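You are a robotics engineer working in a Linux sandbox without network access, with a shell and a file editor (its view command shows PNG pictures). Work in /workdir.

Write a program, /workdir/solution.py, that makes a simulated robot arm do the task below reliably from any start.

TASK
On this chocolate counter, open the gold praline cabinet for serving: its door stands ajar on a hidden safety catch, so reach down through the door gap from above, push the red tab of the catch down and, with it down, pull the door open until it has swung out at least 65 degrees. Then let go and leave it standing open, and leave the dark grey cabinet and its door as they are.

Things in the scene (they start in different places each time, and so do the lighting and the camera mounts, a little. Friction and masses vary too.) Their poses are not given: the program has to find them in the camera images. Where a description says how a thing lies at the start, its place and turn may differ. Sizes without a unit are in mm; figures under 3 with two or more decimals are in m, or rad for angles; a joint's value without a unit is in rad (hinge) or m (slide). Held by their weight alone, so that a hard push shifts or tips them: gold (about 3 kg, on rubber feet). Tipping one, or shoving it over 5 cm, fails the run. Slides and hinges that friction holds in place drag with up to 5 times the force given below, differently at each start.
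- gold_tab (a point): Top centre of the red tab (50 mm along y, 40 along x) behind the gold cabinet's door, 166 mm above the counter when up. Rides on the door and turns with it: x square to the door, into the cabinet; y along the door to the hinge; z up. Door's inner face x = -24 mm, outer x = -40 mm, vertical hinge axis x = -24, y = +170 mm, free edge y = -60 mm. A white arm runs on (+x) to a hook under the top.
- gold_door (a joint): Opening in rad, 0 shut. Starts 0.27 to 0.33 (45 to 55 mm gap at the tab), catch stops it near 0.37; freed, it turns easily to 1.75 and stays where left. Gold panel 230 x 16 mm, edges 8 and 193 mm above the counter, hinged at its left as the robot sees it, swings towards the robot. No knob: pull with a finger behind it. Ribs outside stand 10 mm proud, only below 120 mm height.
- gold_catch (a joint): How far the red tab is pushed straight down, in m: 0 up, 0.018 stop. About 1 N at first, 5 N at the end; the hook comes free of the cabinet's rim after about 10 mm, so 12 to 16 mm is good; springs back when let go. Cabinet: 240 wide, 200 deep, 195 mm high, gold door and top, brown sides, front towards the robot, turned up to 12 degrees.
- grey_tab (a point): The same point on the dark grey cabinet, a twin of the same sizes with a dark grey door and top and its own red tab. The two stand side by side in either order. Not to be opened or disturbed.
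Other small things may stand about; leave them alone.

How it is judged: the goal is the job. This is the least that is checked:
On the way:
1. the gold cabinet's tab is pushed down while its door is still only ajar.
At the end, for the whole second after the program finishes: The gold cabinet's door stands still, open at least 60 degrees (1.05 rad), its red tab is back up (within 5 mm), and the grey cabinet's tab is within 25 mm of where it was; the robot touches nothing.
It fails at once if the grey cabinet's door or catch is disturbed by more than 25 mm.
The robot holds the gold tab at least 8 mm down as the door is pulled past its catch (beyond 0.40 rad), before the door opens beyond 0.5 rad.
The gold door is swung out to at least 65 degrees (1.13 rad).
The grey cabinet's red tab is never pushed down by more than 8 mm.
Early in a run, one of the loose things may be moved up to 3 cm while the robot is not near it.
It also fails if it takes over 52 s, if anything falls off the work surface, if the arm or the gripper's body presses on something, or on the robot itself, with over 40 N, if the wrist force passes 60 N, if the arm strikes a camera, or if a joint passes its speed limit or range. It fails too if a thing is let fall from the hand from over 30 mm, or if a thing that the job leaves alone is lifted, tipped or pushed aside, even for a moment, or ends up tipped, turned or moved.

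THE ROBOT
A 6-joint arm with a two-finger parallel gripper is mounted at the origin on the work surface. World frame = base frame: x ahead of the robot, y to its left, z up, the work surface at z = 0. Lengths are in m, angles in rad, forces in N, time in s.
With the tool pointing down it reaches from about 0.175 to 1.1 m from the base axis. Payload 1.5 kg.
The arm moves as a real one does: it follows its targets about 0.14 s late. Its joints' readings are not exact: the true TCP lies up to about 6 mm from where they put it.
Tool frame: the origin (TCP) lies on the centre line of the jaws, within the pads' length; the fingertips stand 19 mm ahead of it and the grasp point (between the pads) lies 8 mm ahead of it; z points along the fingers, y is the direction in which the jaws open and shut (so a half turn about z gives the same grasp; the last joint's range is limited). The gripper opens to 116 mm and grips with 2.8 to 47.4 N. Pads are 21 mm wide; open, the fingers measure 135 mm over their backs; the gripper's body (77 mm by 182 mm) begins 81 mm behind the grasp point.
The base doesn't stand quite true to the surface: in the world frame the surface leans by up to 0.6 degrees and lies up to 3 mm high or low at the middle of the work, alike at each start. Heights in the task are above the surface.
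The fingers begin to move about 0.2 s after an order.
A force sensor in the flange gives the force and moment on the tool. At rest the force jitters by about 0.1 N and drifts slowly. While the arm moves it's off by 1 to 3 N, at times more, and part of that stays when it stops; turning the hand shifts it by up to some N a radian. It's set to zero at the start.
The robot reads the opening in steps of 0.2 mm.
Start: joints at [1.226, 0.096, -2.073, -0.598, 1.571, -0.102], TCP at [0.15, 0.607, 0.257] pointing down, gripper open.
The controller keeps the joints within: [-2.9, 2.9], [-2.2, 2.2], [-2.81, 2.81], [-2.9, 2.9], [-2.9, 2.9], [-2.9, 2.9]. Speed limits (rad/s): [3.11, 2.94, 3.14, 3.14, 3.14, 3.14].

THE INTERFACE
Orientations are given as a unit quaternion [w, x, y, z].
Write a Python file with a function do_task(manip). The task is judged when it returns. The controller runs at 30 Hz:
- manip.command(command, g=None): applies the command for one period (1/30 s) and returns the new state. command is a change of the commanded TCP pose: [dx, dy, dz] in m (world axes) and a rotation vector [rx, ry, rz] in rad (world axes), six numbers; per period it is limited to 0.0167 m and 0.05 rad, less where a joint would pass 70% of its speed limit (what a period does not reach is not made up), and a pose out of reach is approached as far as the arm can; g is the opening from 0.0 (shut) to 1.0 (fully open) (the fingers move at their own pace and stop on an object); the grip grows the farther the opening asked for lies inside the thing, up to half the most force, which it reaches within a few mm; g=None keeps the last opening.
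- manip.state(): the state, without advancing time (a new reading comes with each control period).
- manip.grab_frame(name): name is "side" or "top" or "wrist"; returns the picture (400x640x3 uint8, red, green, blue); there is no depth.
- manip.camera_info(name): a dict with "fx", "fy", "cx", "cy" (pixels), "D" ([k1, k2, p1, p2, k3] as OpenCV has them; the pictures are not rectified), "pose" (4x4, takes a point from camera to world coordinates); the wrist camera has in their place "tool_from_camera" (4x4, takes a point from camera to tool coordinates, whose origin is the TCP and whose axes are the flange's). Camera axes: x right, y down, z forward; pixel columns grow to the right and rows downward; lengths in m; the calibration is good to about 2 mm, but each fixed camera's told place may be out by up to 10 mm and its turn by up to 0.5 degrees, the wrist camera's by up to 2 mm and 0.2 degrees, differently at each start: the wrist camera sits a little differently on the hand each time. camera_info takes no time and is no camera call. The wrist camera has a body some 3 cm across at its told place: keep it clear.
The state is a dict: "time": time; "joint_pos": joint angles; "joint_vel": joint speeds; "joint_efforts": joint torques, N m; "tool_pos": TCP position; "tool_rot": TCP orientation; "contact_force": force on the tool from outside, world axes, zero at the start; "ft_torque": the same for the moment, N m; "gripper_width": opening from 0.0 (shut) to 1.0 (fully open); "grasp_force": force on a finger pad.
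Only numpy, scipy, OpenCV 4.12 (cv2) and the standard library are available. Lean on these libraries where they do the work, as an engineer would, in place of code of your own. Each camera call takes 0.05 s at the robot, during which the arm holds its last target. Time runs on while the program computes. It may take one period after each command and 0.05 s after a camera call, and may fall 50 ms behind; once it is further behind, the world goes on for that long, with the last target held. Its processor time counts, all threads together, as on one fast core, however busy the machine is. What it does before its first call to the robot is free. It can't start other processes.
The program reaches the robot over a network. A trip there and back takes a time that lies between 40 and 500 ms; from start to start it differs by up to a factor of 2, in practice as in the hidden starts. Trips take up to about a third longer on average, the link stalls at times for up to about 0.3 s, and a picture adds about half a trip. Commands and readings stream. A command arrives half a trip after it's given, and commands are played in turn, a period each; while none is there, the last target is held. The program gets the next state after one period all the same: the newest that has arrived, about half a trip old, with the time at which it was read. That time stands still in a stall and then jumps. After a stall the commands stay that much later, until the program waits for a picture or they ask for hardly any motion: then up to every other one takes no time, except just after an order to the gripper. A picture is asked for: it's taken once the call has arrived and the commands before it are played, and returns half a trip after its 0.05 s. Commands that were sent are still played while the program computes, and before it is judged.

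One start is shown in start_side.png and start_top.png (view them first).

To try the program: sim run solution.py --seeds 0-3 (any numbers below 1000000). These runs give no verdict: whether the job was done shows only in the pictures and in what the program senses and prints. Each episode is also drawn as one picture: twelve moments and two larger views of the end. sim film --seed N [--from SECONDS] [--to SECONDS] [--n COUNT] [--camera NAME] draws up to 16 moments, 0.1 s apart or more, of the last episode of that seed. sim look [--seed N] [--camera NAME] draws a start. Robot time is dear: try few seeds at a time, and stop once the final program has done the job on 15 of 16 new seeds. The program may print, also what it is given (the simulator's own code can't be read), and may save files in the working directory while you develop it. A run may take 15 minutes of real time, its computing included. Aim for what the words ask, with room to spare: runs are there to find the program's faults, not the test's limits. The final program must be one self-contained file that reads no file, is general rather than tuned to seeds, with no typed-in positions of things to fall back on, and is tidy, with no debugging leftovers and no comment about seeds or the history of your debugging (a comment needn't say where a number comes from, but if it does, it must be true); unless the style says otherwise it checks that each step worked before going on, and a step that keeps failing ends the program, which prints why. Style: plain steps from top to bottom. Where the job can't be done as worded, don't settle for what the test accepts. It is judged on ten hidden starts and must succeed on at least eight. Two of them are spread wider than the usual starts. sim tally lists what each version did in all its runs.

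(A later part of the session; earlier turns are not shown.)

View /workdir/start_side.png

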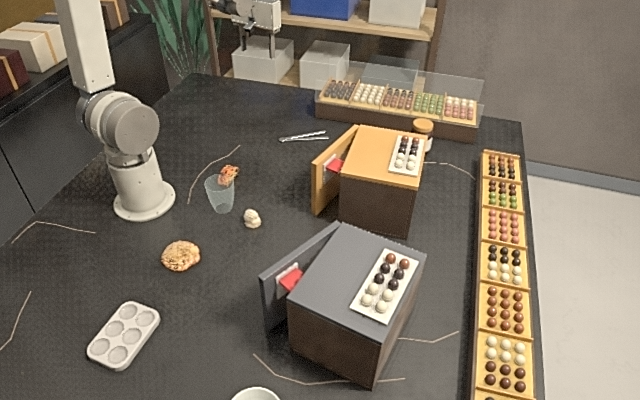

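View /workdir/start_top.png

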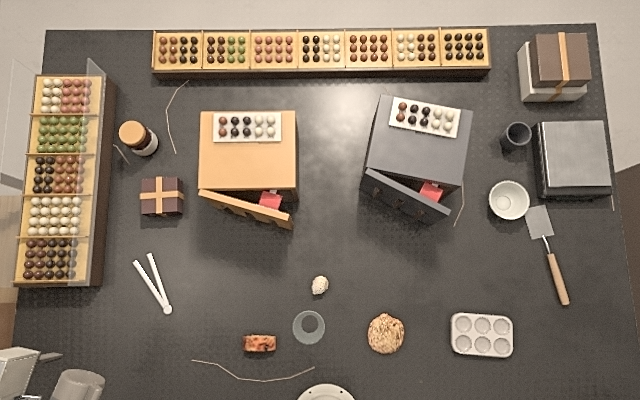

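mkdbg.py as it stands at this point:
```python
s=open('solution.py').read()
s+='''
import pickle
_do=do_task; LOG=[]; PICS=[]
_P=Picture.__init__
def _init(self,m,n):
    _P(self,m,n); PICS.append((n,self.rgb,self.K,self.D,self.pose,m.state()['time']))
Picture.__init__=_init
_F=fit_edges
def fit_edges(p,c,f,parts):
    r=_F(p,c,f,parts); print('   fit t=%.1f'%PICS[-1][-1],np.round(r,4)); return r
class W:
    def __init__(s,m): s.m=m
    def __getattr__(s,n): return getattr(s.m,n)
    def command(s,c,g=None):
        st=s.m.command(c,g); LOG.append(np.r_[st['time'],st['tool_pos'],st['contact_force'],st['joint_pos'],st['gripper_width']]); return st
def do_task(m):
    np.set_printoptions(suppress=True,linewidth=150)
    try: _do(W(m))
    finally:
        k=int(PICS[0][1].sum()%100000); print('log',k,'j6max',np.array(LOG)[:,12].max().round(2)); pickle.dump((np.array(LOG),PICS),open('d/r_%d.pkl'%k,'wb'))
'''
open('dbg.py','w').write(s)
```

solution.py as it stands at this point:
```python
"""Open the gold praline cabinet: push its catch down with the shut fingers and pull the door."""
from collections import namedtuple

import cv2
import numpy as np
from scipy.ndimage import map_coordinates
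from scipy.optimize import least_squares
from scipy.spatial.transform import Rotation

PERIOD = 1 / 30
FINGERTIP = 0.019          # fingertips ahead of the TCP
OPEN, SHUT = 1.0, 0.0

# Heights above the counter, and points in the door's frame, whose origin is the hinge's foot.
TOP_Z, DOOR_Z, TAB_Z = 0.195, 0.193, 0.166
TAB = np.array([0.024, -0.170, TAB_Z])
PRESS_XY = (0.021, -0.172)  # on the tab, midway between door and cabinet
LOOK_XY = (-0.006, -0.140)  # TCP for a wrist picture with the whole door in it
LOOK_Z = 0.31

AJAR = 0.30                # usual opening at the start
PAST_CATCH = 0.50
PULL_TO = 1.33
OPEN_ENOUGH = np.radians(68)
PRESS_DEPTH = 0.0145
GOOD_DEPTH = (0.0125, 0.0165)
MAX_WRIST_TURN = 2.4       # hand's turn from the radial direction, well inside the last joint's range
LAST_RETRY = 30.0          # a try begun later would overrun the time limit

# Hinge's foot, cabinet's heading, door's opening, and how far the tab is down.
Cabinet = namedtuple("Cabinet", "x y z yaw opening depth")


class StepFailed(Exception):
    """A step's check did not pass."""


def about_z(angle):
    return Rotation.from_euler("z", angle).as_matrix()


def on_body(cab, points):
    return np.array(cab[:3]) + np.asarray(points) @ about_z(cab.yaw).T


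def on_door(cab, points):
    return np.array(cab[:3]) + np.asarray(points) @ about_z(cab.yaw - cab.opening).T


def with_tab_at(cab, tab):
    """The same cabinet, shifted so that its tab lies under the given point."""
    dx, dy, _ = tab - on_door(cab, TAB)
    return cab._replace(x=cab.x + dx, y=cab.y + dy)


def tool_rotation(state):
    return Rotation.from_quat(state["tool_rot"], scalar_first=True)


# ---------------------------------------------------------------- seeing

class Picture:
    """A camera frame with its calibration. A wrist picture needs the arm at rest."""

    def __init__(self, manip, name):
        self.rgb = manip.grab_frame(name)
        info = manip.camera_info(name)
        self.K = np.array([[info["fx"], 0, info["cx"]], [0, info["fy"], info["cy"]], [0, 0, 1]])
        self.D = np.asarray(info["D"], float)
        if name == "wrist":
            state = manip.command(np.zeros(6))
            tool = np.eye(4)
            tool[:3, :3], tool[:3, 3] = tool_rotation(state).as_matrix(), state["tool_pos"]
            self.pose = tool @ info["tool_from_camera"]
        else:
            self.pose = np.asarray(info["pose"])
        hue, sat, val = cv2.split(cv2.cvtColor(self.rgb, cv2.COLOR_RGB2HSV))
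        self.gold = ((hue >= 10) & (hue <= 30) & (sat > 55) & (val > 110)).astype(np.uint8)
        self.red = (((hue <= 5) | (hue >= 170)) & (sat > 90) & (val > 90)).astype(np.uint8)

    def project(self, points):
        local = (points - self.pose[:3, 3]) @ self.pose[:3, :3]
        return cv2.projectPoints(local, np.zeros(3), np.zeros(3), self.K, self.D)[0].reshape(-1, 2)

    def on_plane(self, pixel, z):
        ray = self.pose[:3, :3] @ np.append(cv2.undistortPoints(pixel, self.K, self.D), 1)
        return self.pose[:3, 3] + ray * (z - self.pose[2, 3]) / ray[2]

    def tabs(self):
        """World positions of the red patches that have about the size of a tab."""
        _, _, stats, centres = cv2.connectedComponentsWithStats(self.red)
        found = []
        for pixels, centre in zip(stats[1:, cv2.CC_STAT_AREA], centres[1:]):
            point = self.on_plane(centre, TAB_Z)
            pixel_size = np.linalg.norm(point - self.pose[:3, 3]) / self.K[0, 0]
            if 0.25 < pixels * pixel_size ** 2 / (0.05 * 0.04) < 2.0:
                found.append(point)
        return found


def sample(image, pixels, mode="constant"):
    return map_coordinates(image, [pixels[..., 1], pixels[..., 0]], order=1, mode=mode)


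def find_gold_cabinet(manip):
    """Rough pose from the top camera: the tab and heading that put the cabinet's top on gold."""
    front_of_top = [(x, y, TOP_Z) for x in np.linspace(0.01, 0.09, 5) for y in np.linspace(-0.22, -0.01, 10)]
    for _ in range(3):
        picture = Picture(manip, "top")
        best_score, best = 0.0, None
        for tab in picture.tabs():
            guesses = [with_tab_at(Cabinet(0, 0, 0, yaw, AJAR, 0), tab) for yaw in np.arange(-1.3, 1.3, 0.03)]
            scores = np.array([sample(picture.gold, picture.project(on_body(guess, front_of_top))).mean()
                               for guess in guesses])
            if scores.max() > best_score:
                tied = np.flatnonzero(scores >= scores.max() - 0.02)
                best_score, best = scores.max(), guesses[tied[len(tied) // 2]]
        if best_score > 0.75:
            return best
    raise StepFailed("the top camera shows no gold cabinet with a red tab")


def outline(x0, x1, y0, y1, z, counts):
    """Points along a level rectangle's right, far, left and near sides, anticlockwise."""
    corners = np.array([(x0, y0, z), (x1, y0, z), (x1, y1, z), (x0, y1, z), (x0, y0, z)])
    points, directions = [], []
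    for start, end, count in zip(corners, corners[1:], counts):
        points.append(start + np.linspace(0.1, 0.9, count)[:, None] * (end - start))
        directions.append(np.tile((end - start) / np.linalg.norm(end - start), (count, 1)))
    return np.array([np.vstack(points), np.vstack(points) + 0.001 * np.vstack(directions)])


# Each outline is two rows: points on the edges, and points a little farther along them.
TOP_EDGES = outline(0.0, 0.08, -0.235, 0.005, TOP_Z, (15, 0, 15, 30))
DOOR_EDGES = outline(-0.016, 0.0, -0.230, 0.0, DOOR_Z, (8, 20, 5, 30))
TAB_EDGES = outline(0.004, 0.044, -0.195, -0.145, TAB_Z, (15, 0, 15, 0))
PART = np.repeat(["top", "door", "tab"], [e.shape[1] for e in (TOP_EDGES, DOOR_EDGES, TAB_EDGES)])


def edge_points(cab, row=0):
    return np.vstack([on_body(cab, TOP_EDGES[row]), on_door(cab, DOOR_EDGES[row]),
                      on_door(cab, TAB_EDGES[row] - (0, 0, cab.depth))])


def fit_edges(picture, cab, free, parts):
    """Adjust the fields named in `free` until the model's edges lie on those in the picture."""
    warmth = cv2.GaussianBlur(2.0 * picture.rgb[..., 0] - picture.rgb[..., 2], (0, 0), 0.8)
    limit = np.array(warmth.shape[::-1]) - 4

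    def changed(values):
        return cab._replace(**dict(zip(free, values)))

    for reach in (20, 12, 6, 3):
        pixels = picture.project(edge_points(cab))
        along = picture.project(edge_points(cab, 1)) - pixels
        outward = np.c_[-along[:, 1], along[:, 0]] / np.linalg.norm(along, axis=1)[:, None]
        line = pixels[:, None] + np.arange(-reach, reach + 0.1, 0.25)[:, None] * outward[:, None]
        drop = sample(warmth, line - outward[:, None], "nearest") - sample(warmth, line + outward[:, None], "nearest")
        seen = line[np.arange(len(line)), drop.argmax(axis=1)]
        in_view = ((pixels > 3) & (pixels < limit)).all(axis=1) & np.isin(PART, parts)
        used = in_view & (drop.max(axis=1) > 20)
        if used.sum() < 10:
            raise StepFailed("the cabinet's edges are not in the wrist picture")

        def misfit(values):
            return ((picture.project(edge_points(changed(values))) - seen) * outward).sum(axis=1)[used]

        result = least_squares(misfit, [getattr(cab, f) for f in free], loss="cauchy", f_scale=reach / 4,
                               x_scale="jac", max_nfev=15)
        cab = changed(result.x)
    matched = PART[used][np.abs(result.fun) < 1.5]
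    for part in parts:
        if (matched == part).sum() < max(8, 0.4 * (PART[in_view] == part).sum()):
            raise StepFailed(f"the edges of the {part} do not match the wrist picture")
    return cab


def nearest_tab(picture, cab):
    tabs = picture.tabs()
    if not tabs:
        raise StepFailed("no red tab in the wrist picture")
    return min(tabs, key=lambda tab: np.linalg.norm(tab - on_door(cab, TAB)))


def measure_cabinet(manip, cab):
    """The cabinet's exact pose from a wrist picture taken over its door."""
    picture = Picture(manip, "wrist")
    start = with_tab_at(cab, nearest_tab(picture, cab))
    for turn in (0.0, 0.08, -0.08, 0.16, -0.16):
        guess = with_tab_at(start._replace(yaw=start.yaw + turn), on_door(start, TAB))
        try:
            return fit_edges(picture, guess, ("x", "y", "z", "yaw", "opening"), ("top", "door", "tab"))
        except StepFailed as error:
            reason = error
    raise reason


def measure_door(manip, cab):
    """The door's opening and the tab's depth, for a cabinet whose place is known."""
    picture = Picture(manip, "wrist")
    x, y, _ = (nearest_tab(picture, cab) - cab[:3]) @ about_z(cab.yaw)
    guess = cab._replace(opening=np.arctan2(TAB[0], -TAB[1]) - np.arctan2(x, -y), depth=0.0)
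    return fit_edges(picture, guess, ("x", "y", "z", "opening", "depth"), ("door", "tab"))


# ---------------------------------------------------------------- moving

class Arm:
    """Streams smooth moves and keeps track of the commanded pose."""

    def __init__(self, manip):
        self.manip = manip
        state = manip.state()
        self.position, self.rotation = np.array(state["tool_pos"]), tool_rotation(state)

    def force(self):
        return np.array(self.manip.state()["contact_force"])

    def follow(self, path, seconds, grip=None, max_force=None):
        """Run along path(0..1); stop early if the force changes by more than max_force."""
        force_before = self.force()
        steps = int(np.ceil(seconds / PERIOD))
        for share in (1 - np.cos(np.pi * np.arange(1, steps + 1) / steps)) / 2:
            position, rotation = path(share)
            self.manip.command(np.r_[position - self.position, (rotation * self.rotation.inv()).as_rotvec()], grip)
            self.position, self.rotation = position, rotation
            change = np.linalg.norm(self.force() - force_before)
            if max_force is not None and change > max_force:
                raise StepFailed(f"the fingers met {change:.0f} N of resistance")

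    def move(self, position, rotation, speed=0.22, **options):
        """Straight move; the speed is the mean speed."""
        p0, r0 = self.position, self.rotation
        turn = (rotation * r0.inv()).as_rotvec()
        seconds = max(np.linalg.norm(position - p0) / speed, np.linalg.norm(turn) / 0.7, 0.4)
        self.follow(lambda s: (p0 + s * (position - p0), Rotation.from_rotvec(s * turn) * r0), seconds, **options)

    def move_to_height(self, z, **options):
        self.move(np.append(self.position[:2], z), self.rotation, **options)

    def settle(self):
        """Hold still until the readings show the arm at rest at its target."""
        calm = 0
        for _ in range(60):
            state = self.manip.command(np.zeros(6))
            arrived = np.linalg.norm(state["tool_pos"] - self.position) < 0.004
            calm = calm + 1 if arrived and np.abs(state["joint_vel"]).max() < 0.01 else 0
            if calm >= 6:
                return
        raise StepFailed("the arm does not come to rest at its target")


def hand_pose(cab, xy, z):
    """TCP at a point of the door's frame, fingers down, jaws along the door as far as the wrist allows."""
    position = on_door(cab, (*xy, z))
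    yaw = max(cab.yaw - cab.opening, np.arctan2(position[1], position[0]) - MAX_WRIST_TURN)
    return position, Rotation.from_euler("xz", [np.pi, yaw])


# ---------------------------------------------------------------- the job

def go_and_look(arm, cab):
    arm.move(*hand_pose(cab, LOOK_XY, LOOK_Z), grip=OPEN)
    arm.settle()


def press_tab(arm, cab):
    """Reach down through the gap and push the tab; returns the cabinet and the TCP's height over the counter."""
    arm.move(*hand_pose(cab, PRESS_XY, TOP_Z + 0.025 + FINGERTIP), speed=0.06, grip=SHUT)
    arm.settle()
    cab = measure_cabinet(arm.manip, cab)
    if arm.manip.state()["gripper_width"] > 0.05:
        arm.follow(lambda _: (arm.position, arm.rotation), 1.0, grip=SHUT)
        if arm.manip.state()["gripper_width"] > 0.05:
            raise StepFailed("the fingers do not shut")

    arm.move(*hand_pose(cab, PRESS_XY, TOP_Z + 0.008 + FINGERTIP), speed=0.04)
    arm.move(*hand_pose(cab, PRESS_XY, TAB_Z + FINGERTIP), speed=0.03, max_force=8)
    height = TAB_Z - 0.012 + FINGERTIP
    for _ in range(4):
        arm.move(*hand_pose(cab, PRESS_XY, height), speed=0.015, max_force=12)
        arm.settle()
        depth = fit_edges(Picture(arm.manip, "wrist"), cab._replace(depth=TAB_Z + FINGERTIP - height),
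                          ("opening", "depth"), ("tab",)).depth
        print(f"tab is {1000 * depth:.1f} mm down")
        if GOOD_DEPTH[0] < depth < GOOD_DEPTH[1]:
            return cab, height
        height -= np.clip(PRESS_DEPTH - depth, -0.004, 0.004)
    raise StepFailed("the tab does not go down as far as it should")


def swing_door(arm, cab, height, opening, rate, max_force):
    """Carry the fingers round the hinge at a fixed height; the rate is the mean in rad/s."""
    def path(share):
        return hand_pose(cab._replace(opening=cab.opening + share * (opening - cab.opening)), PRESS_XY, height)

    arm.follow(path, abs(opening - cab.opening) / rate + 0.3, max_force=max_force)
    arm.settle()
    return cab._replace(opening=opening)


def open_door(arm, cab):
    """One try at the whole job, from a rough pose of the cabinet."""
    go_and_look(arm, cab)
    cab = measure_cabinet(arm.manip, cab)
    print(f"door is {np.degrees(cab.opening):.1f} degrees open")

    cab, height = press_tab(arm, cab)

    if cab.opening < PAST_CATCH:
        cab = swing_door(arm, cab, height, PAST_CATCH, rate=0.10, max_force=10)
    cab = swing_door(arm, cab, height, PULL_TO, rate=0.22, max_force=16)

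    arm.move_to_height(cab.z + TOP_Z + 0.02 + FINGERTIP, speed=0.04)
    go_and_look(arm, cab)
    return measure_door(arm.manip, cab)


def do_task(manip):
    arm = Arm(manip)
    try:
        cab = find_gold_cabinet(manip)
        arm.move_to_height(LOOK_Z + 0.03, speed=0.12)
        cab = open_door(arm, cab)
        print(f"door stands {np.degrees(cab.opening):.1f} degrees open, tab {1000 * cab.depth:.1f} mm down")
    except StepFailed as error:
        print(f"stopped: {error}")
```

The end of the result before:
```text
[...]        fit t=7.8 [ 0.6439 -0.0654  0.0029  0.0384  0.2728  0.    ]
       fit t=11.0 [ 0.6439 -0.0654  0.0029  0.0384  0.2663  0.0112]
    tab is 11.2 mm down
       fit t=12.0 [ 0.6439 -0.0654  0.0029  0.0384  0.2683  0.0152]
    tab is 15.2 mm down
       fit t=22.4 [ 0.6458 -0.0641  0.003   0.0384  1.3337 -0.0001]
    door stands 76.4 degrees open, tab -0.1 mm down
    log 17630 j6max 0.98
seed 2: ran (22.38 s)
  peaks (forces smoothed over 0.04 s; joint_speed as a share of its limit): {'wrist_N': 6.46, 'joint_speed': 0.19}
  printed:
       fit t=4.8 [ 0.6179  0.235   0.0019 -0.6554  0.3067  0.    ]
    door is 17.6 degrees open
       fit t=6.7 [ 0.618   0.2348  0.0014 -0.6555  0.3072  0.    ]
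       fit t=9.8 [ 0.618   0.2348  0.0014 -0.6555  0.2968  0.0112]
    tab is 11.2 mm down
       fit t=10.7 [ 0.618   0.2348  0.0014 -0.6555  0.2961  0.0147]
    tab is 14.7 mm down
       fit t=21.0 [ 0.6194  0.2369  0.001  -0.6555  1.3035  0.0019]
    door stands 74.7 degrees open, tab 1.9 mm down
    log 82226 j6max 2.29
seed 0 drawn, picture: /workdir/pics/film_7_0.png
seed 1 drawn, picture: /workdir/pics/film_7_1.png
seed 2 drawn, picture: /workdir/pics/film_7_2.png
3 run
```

```bash
cd /workdir; cat > show.py <<'E'
import pickle,sys,numpy as np,cv2
R=[]
for k in sys.argv[1:]:
    L,P=pickle.load(open(f'd/r_{k}.pkl','rb'))
    w=[p[1] for p in P if p[0]=='wrist']; R.append(np.vstack([w[0],w[-2],w[-1]]))
    np.set_printoptions(precision=3,suppress=True,linewidth=150)
    if k==sys.argv[1]: print(L[150::10][:,[0,1,2,3,4,5,6,13]])
cv2.imwrite('m.png',np.hstack(R)[...,::-1])
E
python3 show.py 17630 49494 82226
```

View /workdir/m.png

View /workdir/pics/film_7_2.png

```text
[[ 5.175  0.599 -0.187  0.311 -5.432  0.726  0.245  0.999]
 [ 5.742  0.601 -0.188  0.311 -5.641  1.215  0.087  0.999]
 [ 6.075  0.601 -0.19   0.309 -5.387  0.779  0.748  0.954]
 [ 6.408  0.607 -0.2    0.295 -5.391  1.281  0.791  0.588]
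 [ 6.742  0.614 -0.217  0.272 -5.458  0.348  0.652  0.212]
 [ 7.075  0.622 -0.231  0.252 -5.536  0.937  0.673  0.004]
 [ 7.408  0.625 -0.237  0.244 -5.626  0.65   0.399  0.004]
 [ 7.942  0.625 -0.237  0.244 -5.587  0.915  0.298  0.004]
 [ 8.267  0.628 -0.239  0.239 -5.722  0.848  0.348  0.004]
 [ 8.6    0.625 -0.237  0.225 -5.613  1.202  0.164  0.004]
 [ 8.942  0.625 -0.237  0.216 -5.877  0.764  0.054  0.004]
 [ 9.275  0.625 -0.237  0.201 -5.549  1.222  0.125  0.004]
 [ 9.6    0.624 -0.237  0.19  -5.351  1.169  0.471  0.004]
 [ 9.942  0.625 -0.237  0.188 -6.075  2.292  1.729  0.004]
 [10.275  0.625 -0.237  0.181 -5.257  1.431  3.005  0.004]
 [10.608  0.625 -0.237  0.177 -4.66   1.622  3.989  0.004]
 [11.142  0.625 -0.237  0.177 -4.519  0.881  4.106  0.004]
 [11.475  0.625 -0.237  0.174 -4.8    0.293  4.543  0.004]
 [12.     0.625 -0.237  0.173 -4.55   0.11   4.643  0.004]
 [12.342  0.624 -0.237  0.173 -4.597 -0.784  4.882  0.004]
 [12.667  0.621 -0.237  0.17  -5.001  0.88   8.737  0.004]
 [13.008  0.616 -0.236  0.17  -4.73   0.465  6.754  0.004]
 [13.342  0.609 -0.235  0.17  -4.247  1.496  6.102  0.004]
 [13.675  0.601 -0.233  0.17  -4.605  1.528  5.86   0.004]
 [14.     0.594 -0.231  0.17  -4.545  2.007  5.64   0.004]
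 [14.333  0.589 -0.229  0.17  -4.828  2.001  5.456  0.004]
 [14.675  0.586 -0.228  0.17  -4.444  2.666  4.992  0.004]
 [15.     0.586 -0.228  0.17  -4.538  2.623  5.227  0.004]
 [15.342  0.585 -0.228  0.17  -4.624  1.85   4.786  0.004]
 [15.667  0.581 -0.226  0.17  -4.896  2.865  4.851  0.004]
 [16.008  0.574 -0.223  0.17  -4.284  2.936  5.352  0.004]
 [16.333  0.564 -0.218  0.17  -3.565  4.573  5.422  0.004]
 [16.675  0.55  -0.211  0.17  -3.456  5.539  5.173  0.004]
 [17.     0.536 -0.203  0.171 -2.951  5.841  5.437  0.004]
 [17.342  0.522 -0.192  0.171 -2.787  5.34   3.578  0.004]
 [17.675  0.51  -0.179  0.171 -2.965  5.671  4.768  0.004]
 [18.008  0.5   -0.166  0.171 -2.784  5.733  4.538  0.004]
 [18.333  0.492 -0.153  0.172 -7.56   2.143  4.466  0.004]
 [18.675  0.488 -0.141  0.173 -8.356  1.948  4.226  0.004]
 [19.008  0.485 -0.135  0.174 -8.786  2.29   4.454  0.004]
 [19.342  0.485 -0.133  0.174 -8.866  2.482  4.024  0.004]
 [19.675  0.485 -0.133  0.174 -8.702  2.558  4.241  0.004]
 [20.008  0.484 -0.132  0.176 -2.928  5.219  3.229  0.004]
 [20.333  0.482 -0.131  0.189 -5.924  4.786 -0.61   0.004]
 [20.667  0.484 -0.132  0.211 -6.044  4.673 -0.191  0.004]
 [21.008  0.485 -0.133  0.229 -5.7    5.189 -0.093  0.004]
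 [21.342  0.485 -0.132  0.237 -6.023  4.712 -0.587  0.004]
 [21.675  0.503 -0.106  0.295 -5.375  5.396  0.99   0.2  ]
 [22.008  0.508 -0.098  0.314 -5.783  4.636 -0.186  0.576]]
```

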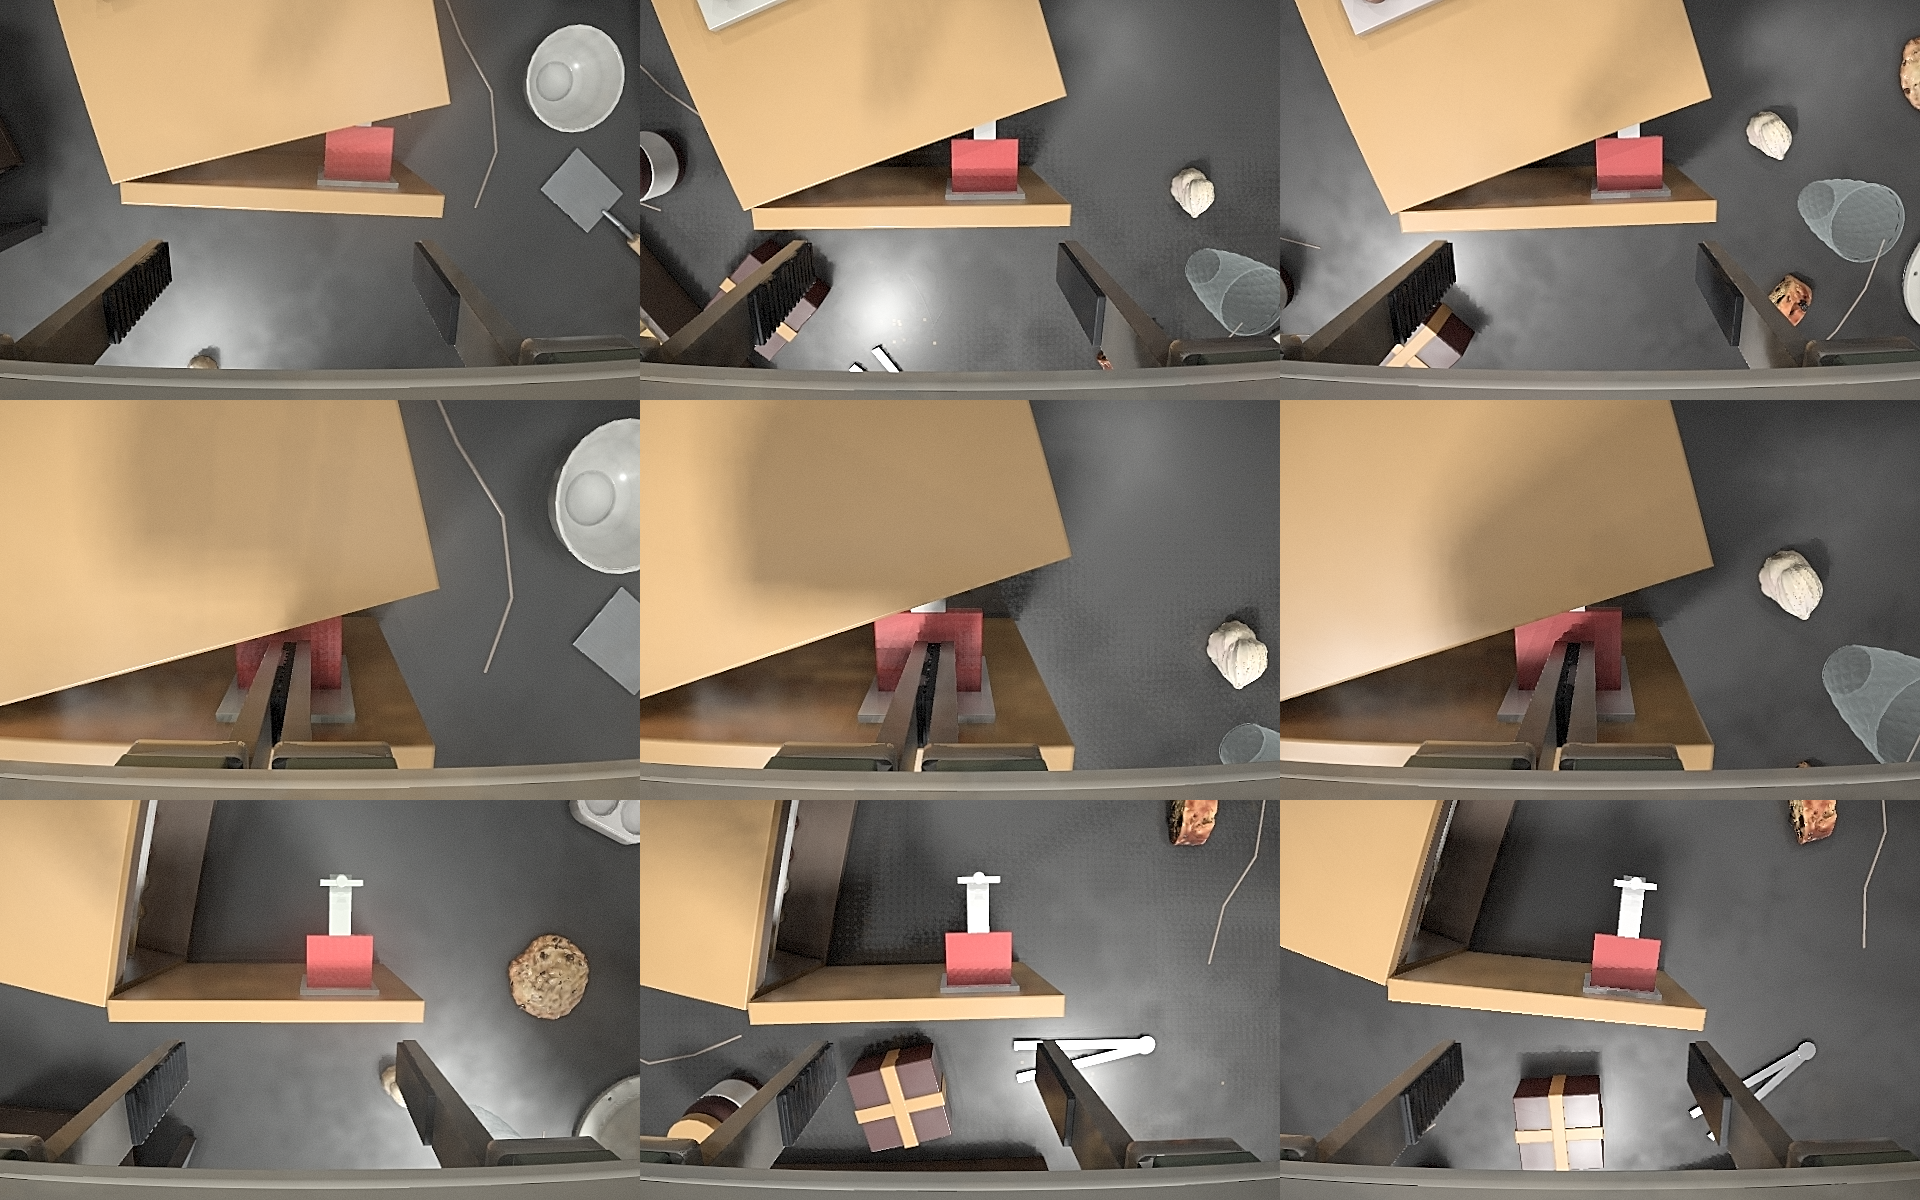

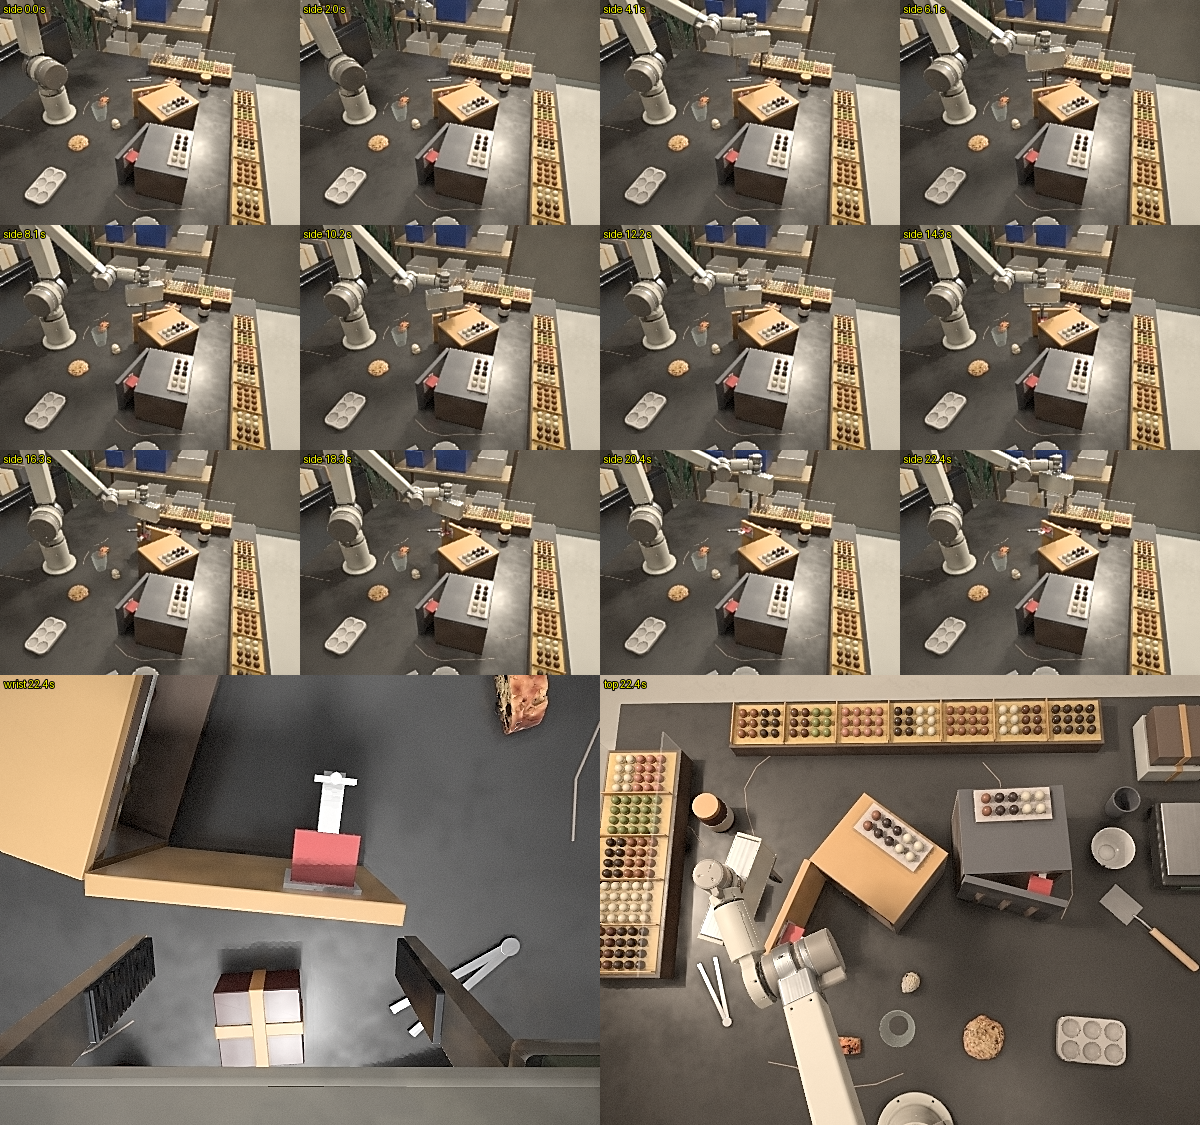

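```bash
cd /workdir; python3 - <<'E'
s=open('solution.py').read()
def rep(a,b):
    global s
    assert s.count(a)==1,a
    s=s.replace(a,b)
rep('PULL_TO = 1.33','PULL_TO = 1.30')
rep('''PRESS_DEPTH = 0.0145
GOOD_DEPTH = (0.0125, 0.0165)
''','''PRESS_DEPTH = 0.0135       # short of the stop, as the arm dips a little when the pull begins
GOOD_DEPTH = (0.012, 0.0155)
TAB_IS_UP = 0.005
''')
rep('LAST_RETRY = 30.0 ','LAST_RETRY = 28.0 ')
rep('''def tool_rotation(state):''','''def opening_at(cab, point):
    """The door's opening that puts the tab nearest to the given point."""
    x, y, _ = (point - cab[:3]) @ about_z(cab.yaw)
    return np.arctan2(TAB[0], -TAB[1]) - np.arctan2(x, -y)


def tool_rotation(state):''')
rep('''    warmth = cv2.GaussianBlur(2.0 * picture.rgb[..., 0] - picture.rgb[..., 2], (0, 0), 0.8)
    limit = np.array(warmth.shape[::-1]) - 4

''','''    red, green, blue = cv2.split(cv2.GaussianBlur(picture.rgb.astype(np.float32), (0, 0), 0.8))
    goldness, redness = 2 * red - blue, 2 * (red - green)
    limit = np.array(red.shape[::-1]) - 4

    def colour(pixels):
        return np.where((PART == "tab")[:, None], sample(redness, pixels, "nearest"),
                        sample(goldness, pixels, "nearest"))

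''')
rep('''sample(warmth, line - outward[:, None], "nearest") - sample(warmth, line + outward[:, None], "nearest")''','''colour(line - outward[:, None]) - colour(line + outward[:, None])''')
rep('''    x, y, _ = (nearest_tab(picture, cab) - cab[:3]) @ about_z(cab.yaw)
    guess = cab._replace(opening=np.arctan2(TAB[0], -TAB[1]) - np.arctan2(x, -y), depth=0.0)
''','''    guess = cab._replace(opening=opening_at(cab, nearest_tab(picture, cab)), depth=0.0)
''')
rep('''    start = with_tab_at(cab, nearest_tab(picture, cab))''','''    start = with_tab_at(cab._replace(depth=0.0), nearest_tab(picture, cab))''')
rep('range(60)','range(90)'); rep('< 0.004\n','< 0.006\n'); rep('calm >= 6','calm >= 9')
s=s[:s.index('def go_and_look')]+'''def look(arm, cab, measure):
    """Measure from above the door, from another viewpoint if the picture does not match."""
    for shift in ((0.0, 0.0), (-0.02, 0.02), (0.01, -0.02)):
        arm.move(*hand_pose(cab, np.add(LOOK_XY, shift), LOOK_Z), grip=OPEN)
        arm.settle()
        try:
            return measure(arm.manip, cab)
        except StepFailed as error:
            reason = error
    raise reason


def hover_over_tab(arm, cab):
    """Shut the fingers above the gap and measure the cabinet once more from there."""
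    arm.move(*hand_pose(cab, PRESS_XY, TOP_Z + 0.025 + FINGERTIP), speed=0.06, grip=SHUT)
    for _ in range(3):
        arm.settle()
        if arm.manip.state()["gripper_width"] < 0.05:
            return measure_cabinet(arm.manip, cab)
    raise StepFailed("the fingers do not shut")


def press_tab(arm, cab):
    """Reach down through the gap and push the tab; returns the TCP's height above the counter."""
    arm.move(*hand_pose(cab, PRESS_XY, TOP_Z + 0.010 + FINGERTIP), speed=0.03)
    arm.move(*hand_pose(cab, PRESS_XY, TAB_Z + FINGERTIP), speed=0.03, max_force=8)
    push = PRESS_DEPTH
    for _ in range(3):
        height = TAB_Z - push + FINGERTIP
        arm.move(*hand_pose(cab, PRESS_XY, height), speed=0.015, max_force=12)
        arm.settle()
        picture = Picture(arm.manip, "wrist")
        depth = fit_edges(picture, cab._replace(depth=push), ("x", "y", "depth"), ("tab",)).depth
        print(f"tab is {1000 * depth:.1f} mm down")
        if GOOD_DEPTH[0] < depth < GOOD_DEPTH[1]:
            return height
        push += np.clip(PRESS_DEPTH - depth, -0.003, 0.003)
    raise StepFailed("the tab does not go down as far as it should")


def swing_door(arm, cab, height, opening, rate, max_force):
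    """Carry the fingers round the hinge at a fixed height; the rate is the mean in rad/s."""
    def path(share):
        return hand_pose(cab._replace(opening=cab.opening + share * (opening - cab.opening)), PRESS_XY, height)

    arm.follow(path, abs(opening - cab.opening) / rate + 0.3, max_force=max_force)
    arm.settle()
    return cab._replace(opening=opening)


def open_gold_cabinet(arm):
    # 1. Find the gold cabinet from the top camera, then measure it with the wrist camera.
    cab = find_gold_cabinet(arm.manip)
    arm.move_to_height(LOOK_Z + 0.03, speed=0.12)
    cab = look(arm, cab, measure_cabinet)

    for _ in range(3):
        try:
            # 2. Push the tab down with the shut fingers.
            cab = hover_over_tab(arm, cab)
            height = press_tab(arm, cab)

            # 3. Keep it down and pull: slowly past the catch, then wide open.
            if cab.opening < PAST_CATCH:
                cab = swing_door(arm, cab, height, PAST_CATCH, rate=0.10, max_force=10)
            cab = swing_door(arm, cab, height, PULL_TO, rate=0.22, max_force=16)
        except StepFailed as error:
            print(f"backing off: {error}")
            arm.move(np.array(arm.manip.state()["tool_pos"]), arm.rotation)
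            cab = cab._replace(opening=opening_at(cab, arm.position))

        # 4. Let go by lifting straight out, and check the door and the tab.
        arm.move_to_height(cab.z + TOP_Z + 0.025 + FINGERTIP, speed=0.04)
        cab = look(arm, cab, measure_door)
        print(f"door stands {np.degrees(cab.opening):.1f} degrees open, tab {1000 * cab.depth:.1f} mm down")
        if cab.opening > OPEN_ENOUGH and cab.depth < TAB_IS_UP:
            return
        if arm.manip.state()["time"] > LAST_RETRY:
            break
    raise StepFailed("the door is not open with its tab up, and there is no time for another try")


def do_task(manip):
    try:
        open_gold_cabinet(Arm(manip))
        print("done")
    except StepFailed as error:
        print(f"stopped: {error}")
'''
rep('("x", "y", "depth"), ("tab",)','("opening", "depth"), ("tab",)')
open('solution.py','w').write(s)
E
cat > off.py <<'E'
import pickle,numpy as np,solution as S,cv2
np.set_printoptions(precision=4,suppress=True)
def pic(p):
    class M:
        def grab_frame(s,n): return p[1]
        def camera_info(s,n): return dict(fx=p[2][0,0],fy=p[2][1,1],cx=p[2][0,2],cy=p[2][1,2],D=p[3],pose=p[4])
    return S.Picture(M(),'top')
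for k,c in ((49494,[0.6224,0.3515,0.0028,-0.2724,0.323,0]),(17630,[0.6439,-0.0654,0.0029,0.0384,0.2728,0]),(82226,[0.618,0.2348,0.0014,-0.6555,0.3072,0])):
    L,P=pickle.load(open(f'd/r_{k}.pkl','rb')); c=S.Cabinet(*c)
    for p in P[1:3]: print(np.array(S.fit_edges(pic(p),c,("x","y","z","yaw","opening","depth"),("top","door","tab"))))
    for p in P[3:5]:
        i=np.searchsorted(L[:,0],p[5])
        print(' press',np.array(S.fit_edges(pic(p),c._replace(depth=.013),("opening","depth"),("tab",))), 'kin',round(c.z+.185-L[i,3],4))
    print(np.array(S.fit_edges(pic(P[-1]),c._replace(opening=1.31),("x","y","z","opening","depth"),("door","tab"))))
E
python3 off.py
```

```text
[ 0.6228  0.3518  0.0031 -0.2742  0.3229 -0.0004]
[ 0.6224  0.3514  0.0028 -0.2723  0.3231 -0.0002]
 press [ 0.6224  0.3515  0.0028 -0.2724  0.3259  0.0095] kin 0.0109
 press [ 0.6224  0.3515  0.0028 -0.2724  0.3269  0.0129] kin 0.0148
[ 0.6242  0.3543  0.0025 -0.2724  1.305  -0.0018]
[ 0.644  -0.0656  0.004   0.0392  0.2722 -0.0008]
[ 0.6439 -0.0654  0.0029  0.0385  0.2729 -0.0012]
 press [ 0.6439 -0.0654  0.0029  0.0384  0.2667  0.0103] kin 0.0109
 press [ 0.6439 -0.0654  0.0029  0.0384  0.2695  0.0141] kin 0.0144
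[ 0.6458 -0.0641  0.0031  0.0384  1.3339 -0.0005]
[ 0.6179  0.235   0.0019 -0.6551  0.3065 -0.0009]
[ 0.6179  0.2348  0.0014 -0.6553  0.3072  0.0002]
 press [ 0.618   0.2348  0.0014 -0.6555  0.298   0.0109] kin 0.0109
 press [ 0.618   0.2348  0.0014 -0.6555  0.3     0.0141] kin 0.0144
[ 0.6194  0.2369  0.001  -0.6555  1.3036 -0.    ]
```

```bash
cd /workdir; sed -i 's/^GOOD_DEPTH = .*/GOOD_DEPTH = (0.012, 0.015)/' solution.py
python3 - <<'E'
s=open('mkdbg.py').read()
s=s.replace("class W:","""_S=swing_door
def swing_door(arm,cab,height,opening,rate,max_force):
    i=len(LOG); r=_S(arm,cab,height,opening,rate,max_force); L=np.array(LOG[i:])
    d=1000*(cab.z+.185-L[:,3]); print('   swing kin depth %.1f..%.1f  dF %.1f'%(d.min(),d.max(),np.linalg.norm(L[:,4:7]-L[0,4:7],axis=1).max())); return r
class W:""")
open('mkdbg.py','w').write(s)
E
python3 mkdbg.py; sim run dbg.py --seeds 3-8
```

```text
seed 3: ran (24.72 s)
  peaks (forces smoothed over 0.04 s; joint_speed as a share of its limit): {'wrist_N': 6.39, 'joint_speed': 0.27}
  printed:
       fit t=6.1 [ 0.5896 -0.1168  0.0041  0.3634  0.2763  0.    ]
       fit t=8.1 [ 0.5896 -0.1166  0.0037  0.3632  0.2771  0.    ]
       fit t=11.6 [ 0.5896 -0.1166  0.0037  0.3632  0.2779  0.0119]
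    tab is 11.9 mm down
       fit t=12.7 [ 0.5896 -0.1166  0.0037  0.3632  0.2784  0.0139]
    tab is 13.9 mm down
       swing kin depth 14.3..17.1  dF 3.0
       swing kin depth 14.2..14.5  dF 4.6
       fit t=23.3 [ 0.5887 -0.1152  0.0031  0.3632  1.3113  0.0004]
    door stands 75.1 degrees open, tab 0.4 mm down
    done
    log 46180 j6max 0.42
seed 4: ran (23.59 s)
  peaks (forces smoothed over 0.04 s; joint_speed as a share of its limit): {'wrist_N': 7.32, 'joint_speed': 0.3}
  printed:
       fit t=6.0 [ 0.5459 -0.1161  0.0011 -0.0283  0.2808  0.    ]
       fit t=8.2 [ 0.5459 -0.1161  0.0006 -0.0288  0.2818  0.    ]
       fit t=11.7 [ 0.5459 -0.1161  0.0006 -0.0288  0.2784  0.0138]
    tab is 13.8 mm down
       swing kin depth 12.4..15.3  dF 6.3
       swing kin depth 11.0..15.3  dF 9.2
       fit t=22.2 [ 0.546  -0.1143  0.0004 -0.0288  1.2909  0.0015]
    door stands 74.0 degrees open, tab 1.5 mm down
    done
    log 1041 j6max 0.84
seed 5: ran (23.93 s)
  peaks (forces smoothed over 0.04 s; joint_speed as a share of its limit): {'wrist_N': 6.25, 'joint_speed': 0.27}
  printed:
       fit t=6.3 [ 0.6909 -0.1832  0.0032 -0.2768  0.329   0.    ]
       fit t=8.4 [ 0.6908 -0.183   0.0025 -0.2763  0.3307  0.    ]
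       fit t=11.9 [ 0.6908 -0.183   0.0025 -0.2763  0.3239  0.0128]
    tab is 12.8 mm down
       swing kin depth 12.3..16.3  dF 3.1
       swing kin depth 12.6..13.5  dF 7.8
       fit t=22.5 [ 0.6896 -0.1816  0.0024 -0.2763  1.297  -0.0007]
    door stands 74.3 degrees open, tab -0.7 mm down
    done
    log 64925 j6max 1.16
seed 6: ran (33.48 s, 0.07 s of it while the program computed)
  peaks (forces smoothed over 0.04 s; joint_speed as a share of its limit): {'wrist_N': 6.91, 'joint_speed': 0.2}
  printed:
       fit t=4.3 [0.5591 0.3813 0.0032 0.0188 0.2765 0.    ]
       fit t=6.4 [0.5588 0.3816 0.0027 0.0198 0.2771 0.    ]
       fit t=9.9 [0.5588 0.3816 0.0027 0.0198 0.2757 0.0108]
    tab is 10.8 mm down
       fit t=11.1 [0.5588 0.3816 0.0027 0.0198 0.2756 0.0139]
    tab is 13.9 mm down
       swing kin depth 15.4..17.7  dF 6.4
       swing kin depth 14.7..16.6  dF 6.4
       fit t=22.1 [0.5588 0.3843 0.003  0.0198 1.2806 0.0079]
    door stands 73.4 degrees open, tab 7.9 mm down
       fit t=24.3 [0.5584 0.3844 0.0024 0.0244 1.2832 0.    ]
       fit t=28.0 [0.5584 0.3844 0.0024 0.0244 1.2624 0.0136]
    tab is 13.6 mm down
       swing kin depth 12.5..13.1  dF 3.9
       fit t=32.1 [0.5586 0.3842 0.0027 0.0244 1.3023 0.0043]
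    door stands 74.6 degrees open, tab 4.3 mm down
    done
    log 1659 j6max 1.85
seed 7: ran (23.87 s)
  peaks (forces smoothed over 0.04 s; joint_speed as a share of its limit): {'wrist_N': 7.15, 'joint_speed': 0.26}
  printed:
       fit t=5.4 [ 0.5925 -0.009   0.0032  0.1223  0.2985  0.    ]
       fit t=7.5 [ 0.5924 -0.0087  0.0025  0.1221  0.2984  0.    ]
       fit t=10.9 [ 0.5924 -0.0087  0.0025  0.1221  0.2917  0.0115]
    tab is 11.5 mm down
       fit t=11.9 [ 0.5924 -0.0087  0.0025  0.1221  0.2936  0.014 ]
    tab is 14.0 mm down
       swing kin depth 14.7..17.5  dF 3.7
       swing kin depth 14.7..17.6  dF 7.9
       fit t=22.5 [ 0.5927 -0.0069  0.0022  0.1221  1.3034  0.0014]
    door stands 74.7 degrees open, tab 1.4 mm down
    done
    log 19386 j6max 0.92
seed 8: ran (21.84 s)
  peaks (forces smoothed over 0.04 s; joint_speed as a share of its limit): {'wrist_N': 6.29, 'joint_speed': 0.21}
  printed:
       fit t=4.4 [0.5452 0.3406 0.0016 0.326  0.2991 0.    ]
       fit t=6.4 [0.545  0.3413 0.001  0.3262 0.2999 0.    ]
       fit t=9.9 [0.545  0.3413 0.001  0.3262 0.2858 0.0125]
    tab is 12.5 mm down
       swing kin depth 12.5..15.6  dF 2.4
       swing kin depth 11.8..12.8  dF 8.8
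       fit t=20.5 [0.5446 0.343  0.0011 0.3262 1.2934 0.0025]
    door stands 74.1 degrees open, tab 2.5 mm down
    done
    log 37438 j6max 1.41
seed 3 drawn, picture: /workdir/pics/film_13_3.png
seed 4 drawn, picture: /workdir/pics/film_13_4.png
seed 5 drawn, picture: /workdir/pics/film_13_5.png
seed 6 drawn, picture: /workdir/pics/film_13_6.png
seed 7 drawn, picture: /workdir/pics/film_13_7.png
seed 8 drawn, picture: /workdir/pics/film_13_8.png
6 run
```

```bash
cd /workdir; cat > off2.py <<'E'
exec(open('off.py').read().split('for k,c')[0])
out=[]
for k,i,c in ((1659,5,[0.5588,0.3843,0.003,0.0198,1.2806,0]),(1659,-1,[0.5586,0.3842,0.0027,0.0244,1.3023,0]),(37438,-1,[0.5446,0.343,0.0011,0.3262,1.2934,0]),(37438,3,[0.545,0.3413,0.001,0.3262,0.2999,.0125]),(1659,4,[0.5588,0.3816,0.0027,0.0198,0.2771,.0139]),(1041,3,[0.5459,-0.1161,0.0006,-0.0288,0.2818,.0138])):
    L,P=pickle.load(open(f'd/r_{k}.pkl','rb')); p=pic(P[i]); c=S.Cabinet(*c)
    o=S.outline(0.004,0.044,-.195,-.145,.166-c.depth,(6,6,6,6))[0]; uv=p.project(S.on_door(c,o)); m=uv.mean(0).astype(int)-75
    im=cv2.resize(p.rgb[m[1]:m[1]+150,m[0]:m[0]+150],None,fx=4,fy=4,interpolation=cv2.INTER_NEAREST)
    for q in uv: cv2.circle(im,tuple(((q-m+.5)*4).astype(int)),2,(0,255,255),-1)
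    out.append(im)
cv2.imwrite('m.png',np.vstack([np.hstack(out[:3]),np.hstack(out[3:])])[...,::-1])
E
python3 off2.py
```

View /workdir/m.png

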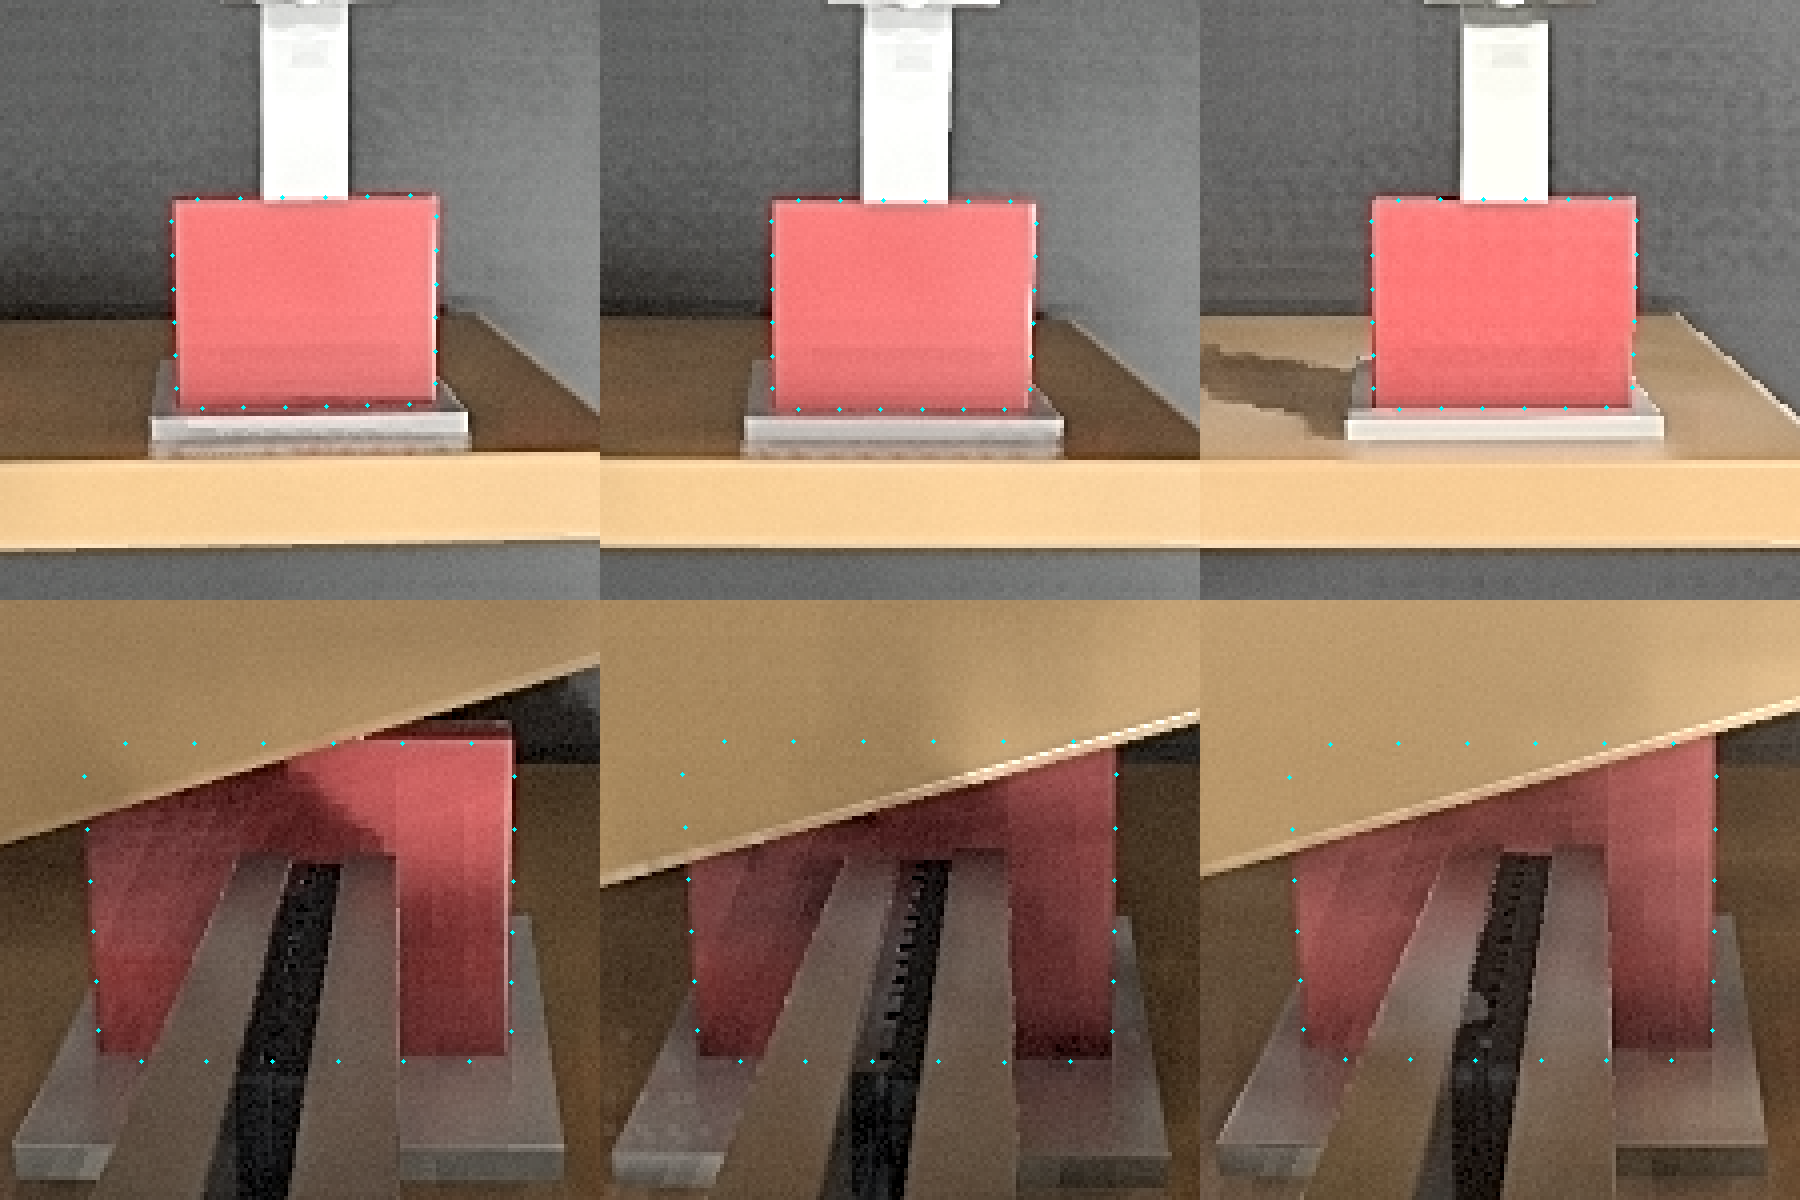

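```bash
cd /workdir; cat > off3.py <<'E'
exec(open('off.py').read().split('for k,c')[0])
import types
src=open('solution.py').read()
C={49494:[0.6224,0.3515,0.0028,-0.2724,0.323,0],17630:[0.6439,-0.0654,0.0029,0.0384,0.2728,0],82226:[0.618,0.2348,0.0014,-0.6555,0.3072,0],
46180:[0.5896,-0.1166,0.0037,0.3632,0.2771,0],1041:[0.5459,-0.1161,0.0006,-0.0288,0.2818,0],64925:[0.6908,-0.183,0.0025,-0.2763,0.3307,0],1659:[0.5588,0.3816,0.0027,0.0198,0.2771,0],19386:[0.5924,-0.0087,0.0025,0.1221,0.2984,0],37438:[0.545,0.3413,0.001,0.3262,0.2999,0]}
for feat in ('2 * (red - green)','2.5*red-2*green','3*red-2*green','2*red-green'):
 for cnt in ('(15, 0, 15, 0)','(15, 0, 15, 12)'):
  T=types.ModuleType('T'); exec(src.replace('2 * (red - green)',feat).replace('(15, 0, 15, 0)',cnt),T.__dict__)
  up=[];pr=[];pr2=[]
  for k,c in C.items():
    L,P=pickle.load(open(f'd/r_{k}.pkl','rb')); c=T.Cabinet(*c)
    p=pic(P[5] if k==1659 else P[-1]); g=c._replace(opening=T.opening_at(c,T.nearest_tab(p,c)))
    up.append(T.fit_edges(p,g,("x","y","z","opening","depth"),("door","tab")).depth)
    i=np.searchsorted(L[:,0],P[3][5]); kin=c.z+.185-L[i,3]
    for l,f in ((pr,("opening","depth")),(pr2,("x","y","depth"))):
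      try: l.append(T.fit_edges(pic(P[3]),c._replace(depth=.013),f,("tab",)).depth-kin)
      except Exception as e: l.append(np.nan)
  print(feat,cnt); 
  for l in (up,pr,pr2): print('   ',(1000*np.array(l)).round(1))
E
python3 off3.py
```

```text
2 * (red - green) (15, 0, 15, 0)
    [-1.8 -0.8  0.1  0.2  1.6 -0.8  8.   1.4  2.5]
    [-1.4 -0.6 -0.  -0.6  1.3  0.5 -1.6 -0.6 -0. ]
    [-1.4  nan  0.3 -0.5  1.2  0.6 -1.4 -0.6  0.3]
2 * (red - green) (15, 0, 15, 12)
    [-4.1 -1.3 -0.7 -2.5 -2.1 -0.  -2.8 -3.4 -0.1]
    [-1.4 -0.5 -0.  -0.3  1.3  0.5 -1.5 -0.5 -0.6]
    [-1.4  nan  0.3 -0.7  1.2  0.6 -1.7 -0.6  0.2]
2.5*red-2*green (15, 0, 15, 0)
    [ 0.4 -0.1  1.7 -0.5  1.4  0.2  3.8 -0.5  2.1]
    [-0.1  0.1  0.5 -0.   1.7  0.9 -1.  -0.2  0.5]
    [ 0.2  0.4  0.6 -0.   2.1  1.5 -0.8  0.2  0.8]
2.5*red-2*green (15, 0, 15, 12)
    [-2.8 -1.5  1.4 30.7  1.8 -1.6  3.   0.7  1.4]
    [-0.2  0.1  0.5  0.1  nan  1.1 -1.   0.   0.1]
    [-0.3  0.4  0.6  0.1  2.3  1.3 -1.1  0.   0.6]
3*red-2*green (15, 0, 15, 0)
    [ 0.7  0.2  2.6 -0.2  0.5  0.4  3.  -1.   1.9]
    [ 0.1  0.2  0.2  0.1  1.8  1.2 -0.8 -0.   0.8]
    [ 0.5  0.9  1.   0.1  2.4  1.8 -0.6  0.3  1.1]
3*red-2*green (15, 0, 15, 12)
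    [-0.9 -0.6  7.  30.6  1.9 -1.1  3.8  1.6  4.9]
    [ 1.4  0.   0.9  0.3  2.   1.5 -0.6  0.1  0.4]
    [ 0.2  0.4  0.9  0.2  2.4  2.1 -0.7  0.2  0.7]
2*red-green (15, 0, 15, 0)
    [ 0.7 -0.1  2.4 -0.3  0.6  0.2  2.4 -0.9  1.9]
    [-0.   0.4  0.3  0.1  2.   1.3 -0.6  0.2  0.8]
    [0.7 0.7 0.6 0.1 2.3 1.9 nan nan 1.2]
2*red-green (15, 0, 15, 12)
    [ 2.2  2.8  6.  30.4  2.3  2.2  4.1  1.8  5.2]
    [ 1.3  0.   0.8  0.3  2.2  1.4 -0.5  0.2  0.4]
    [ 0.4  0.5  0.7  0.   2.9  2.2 -0.5  0.5  1. ]
```

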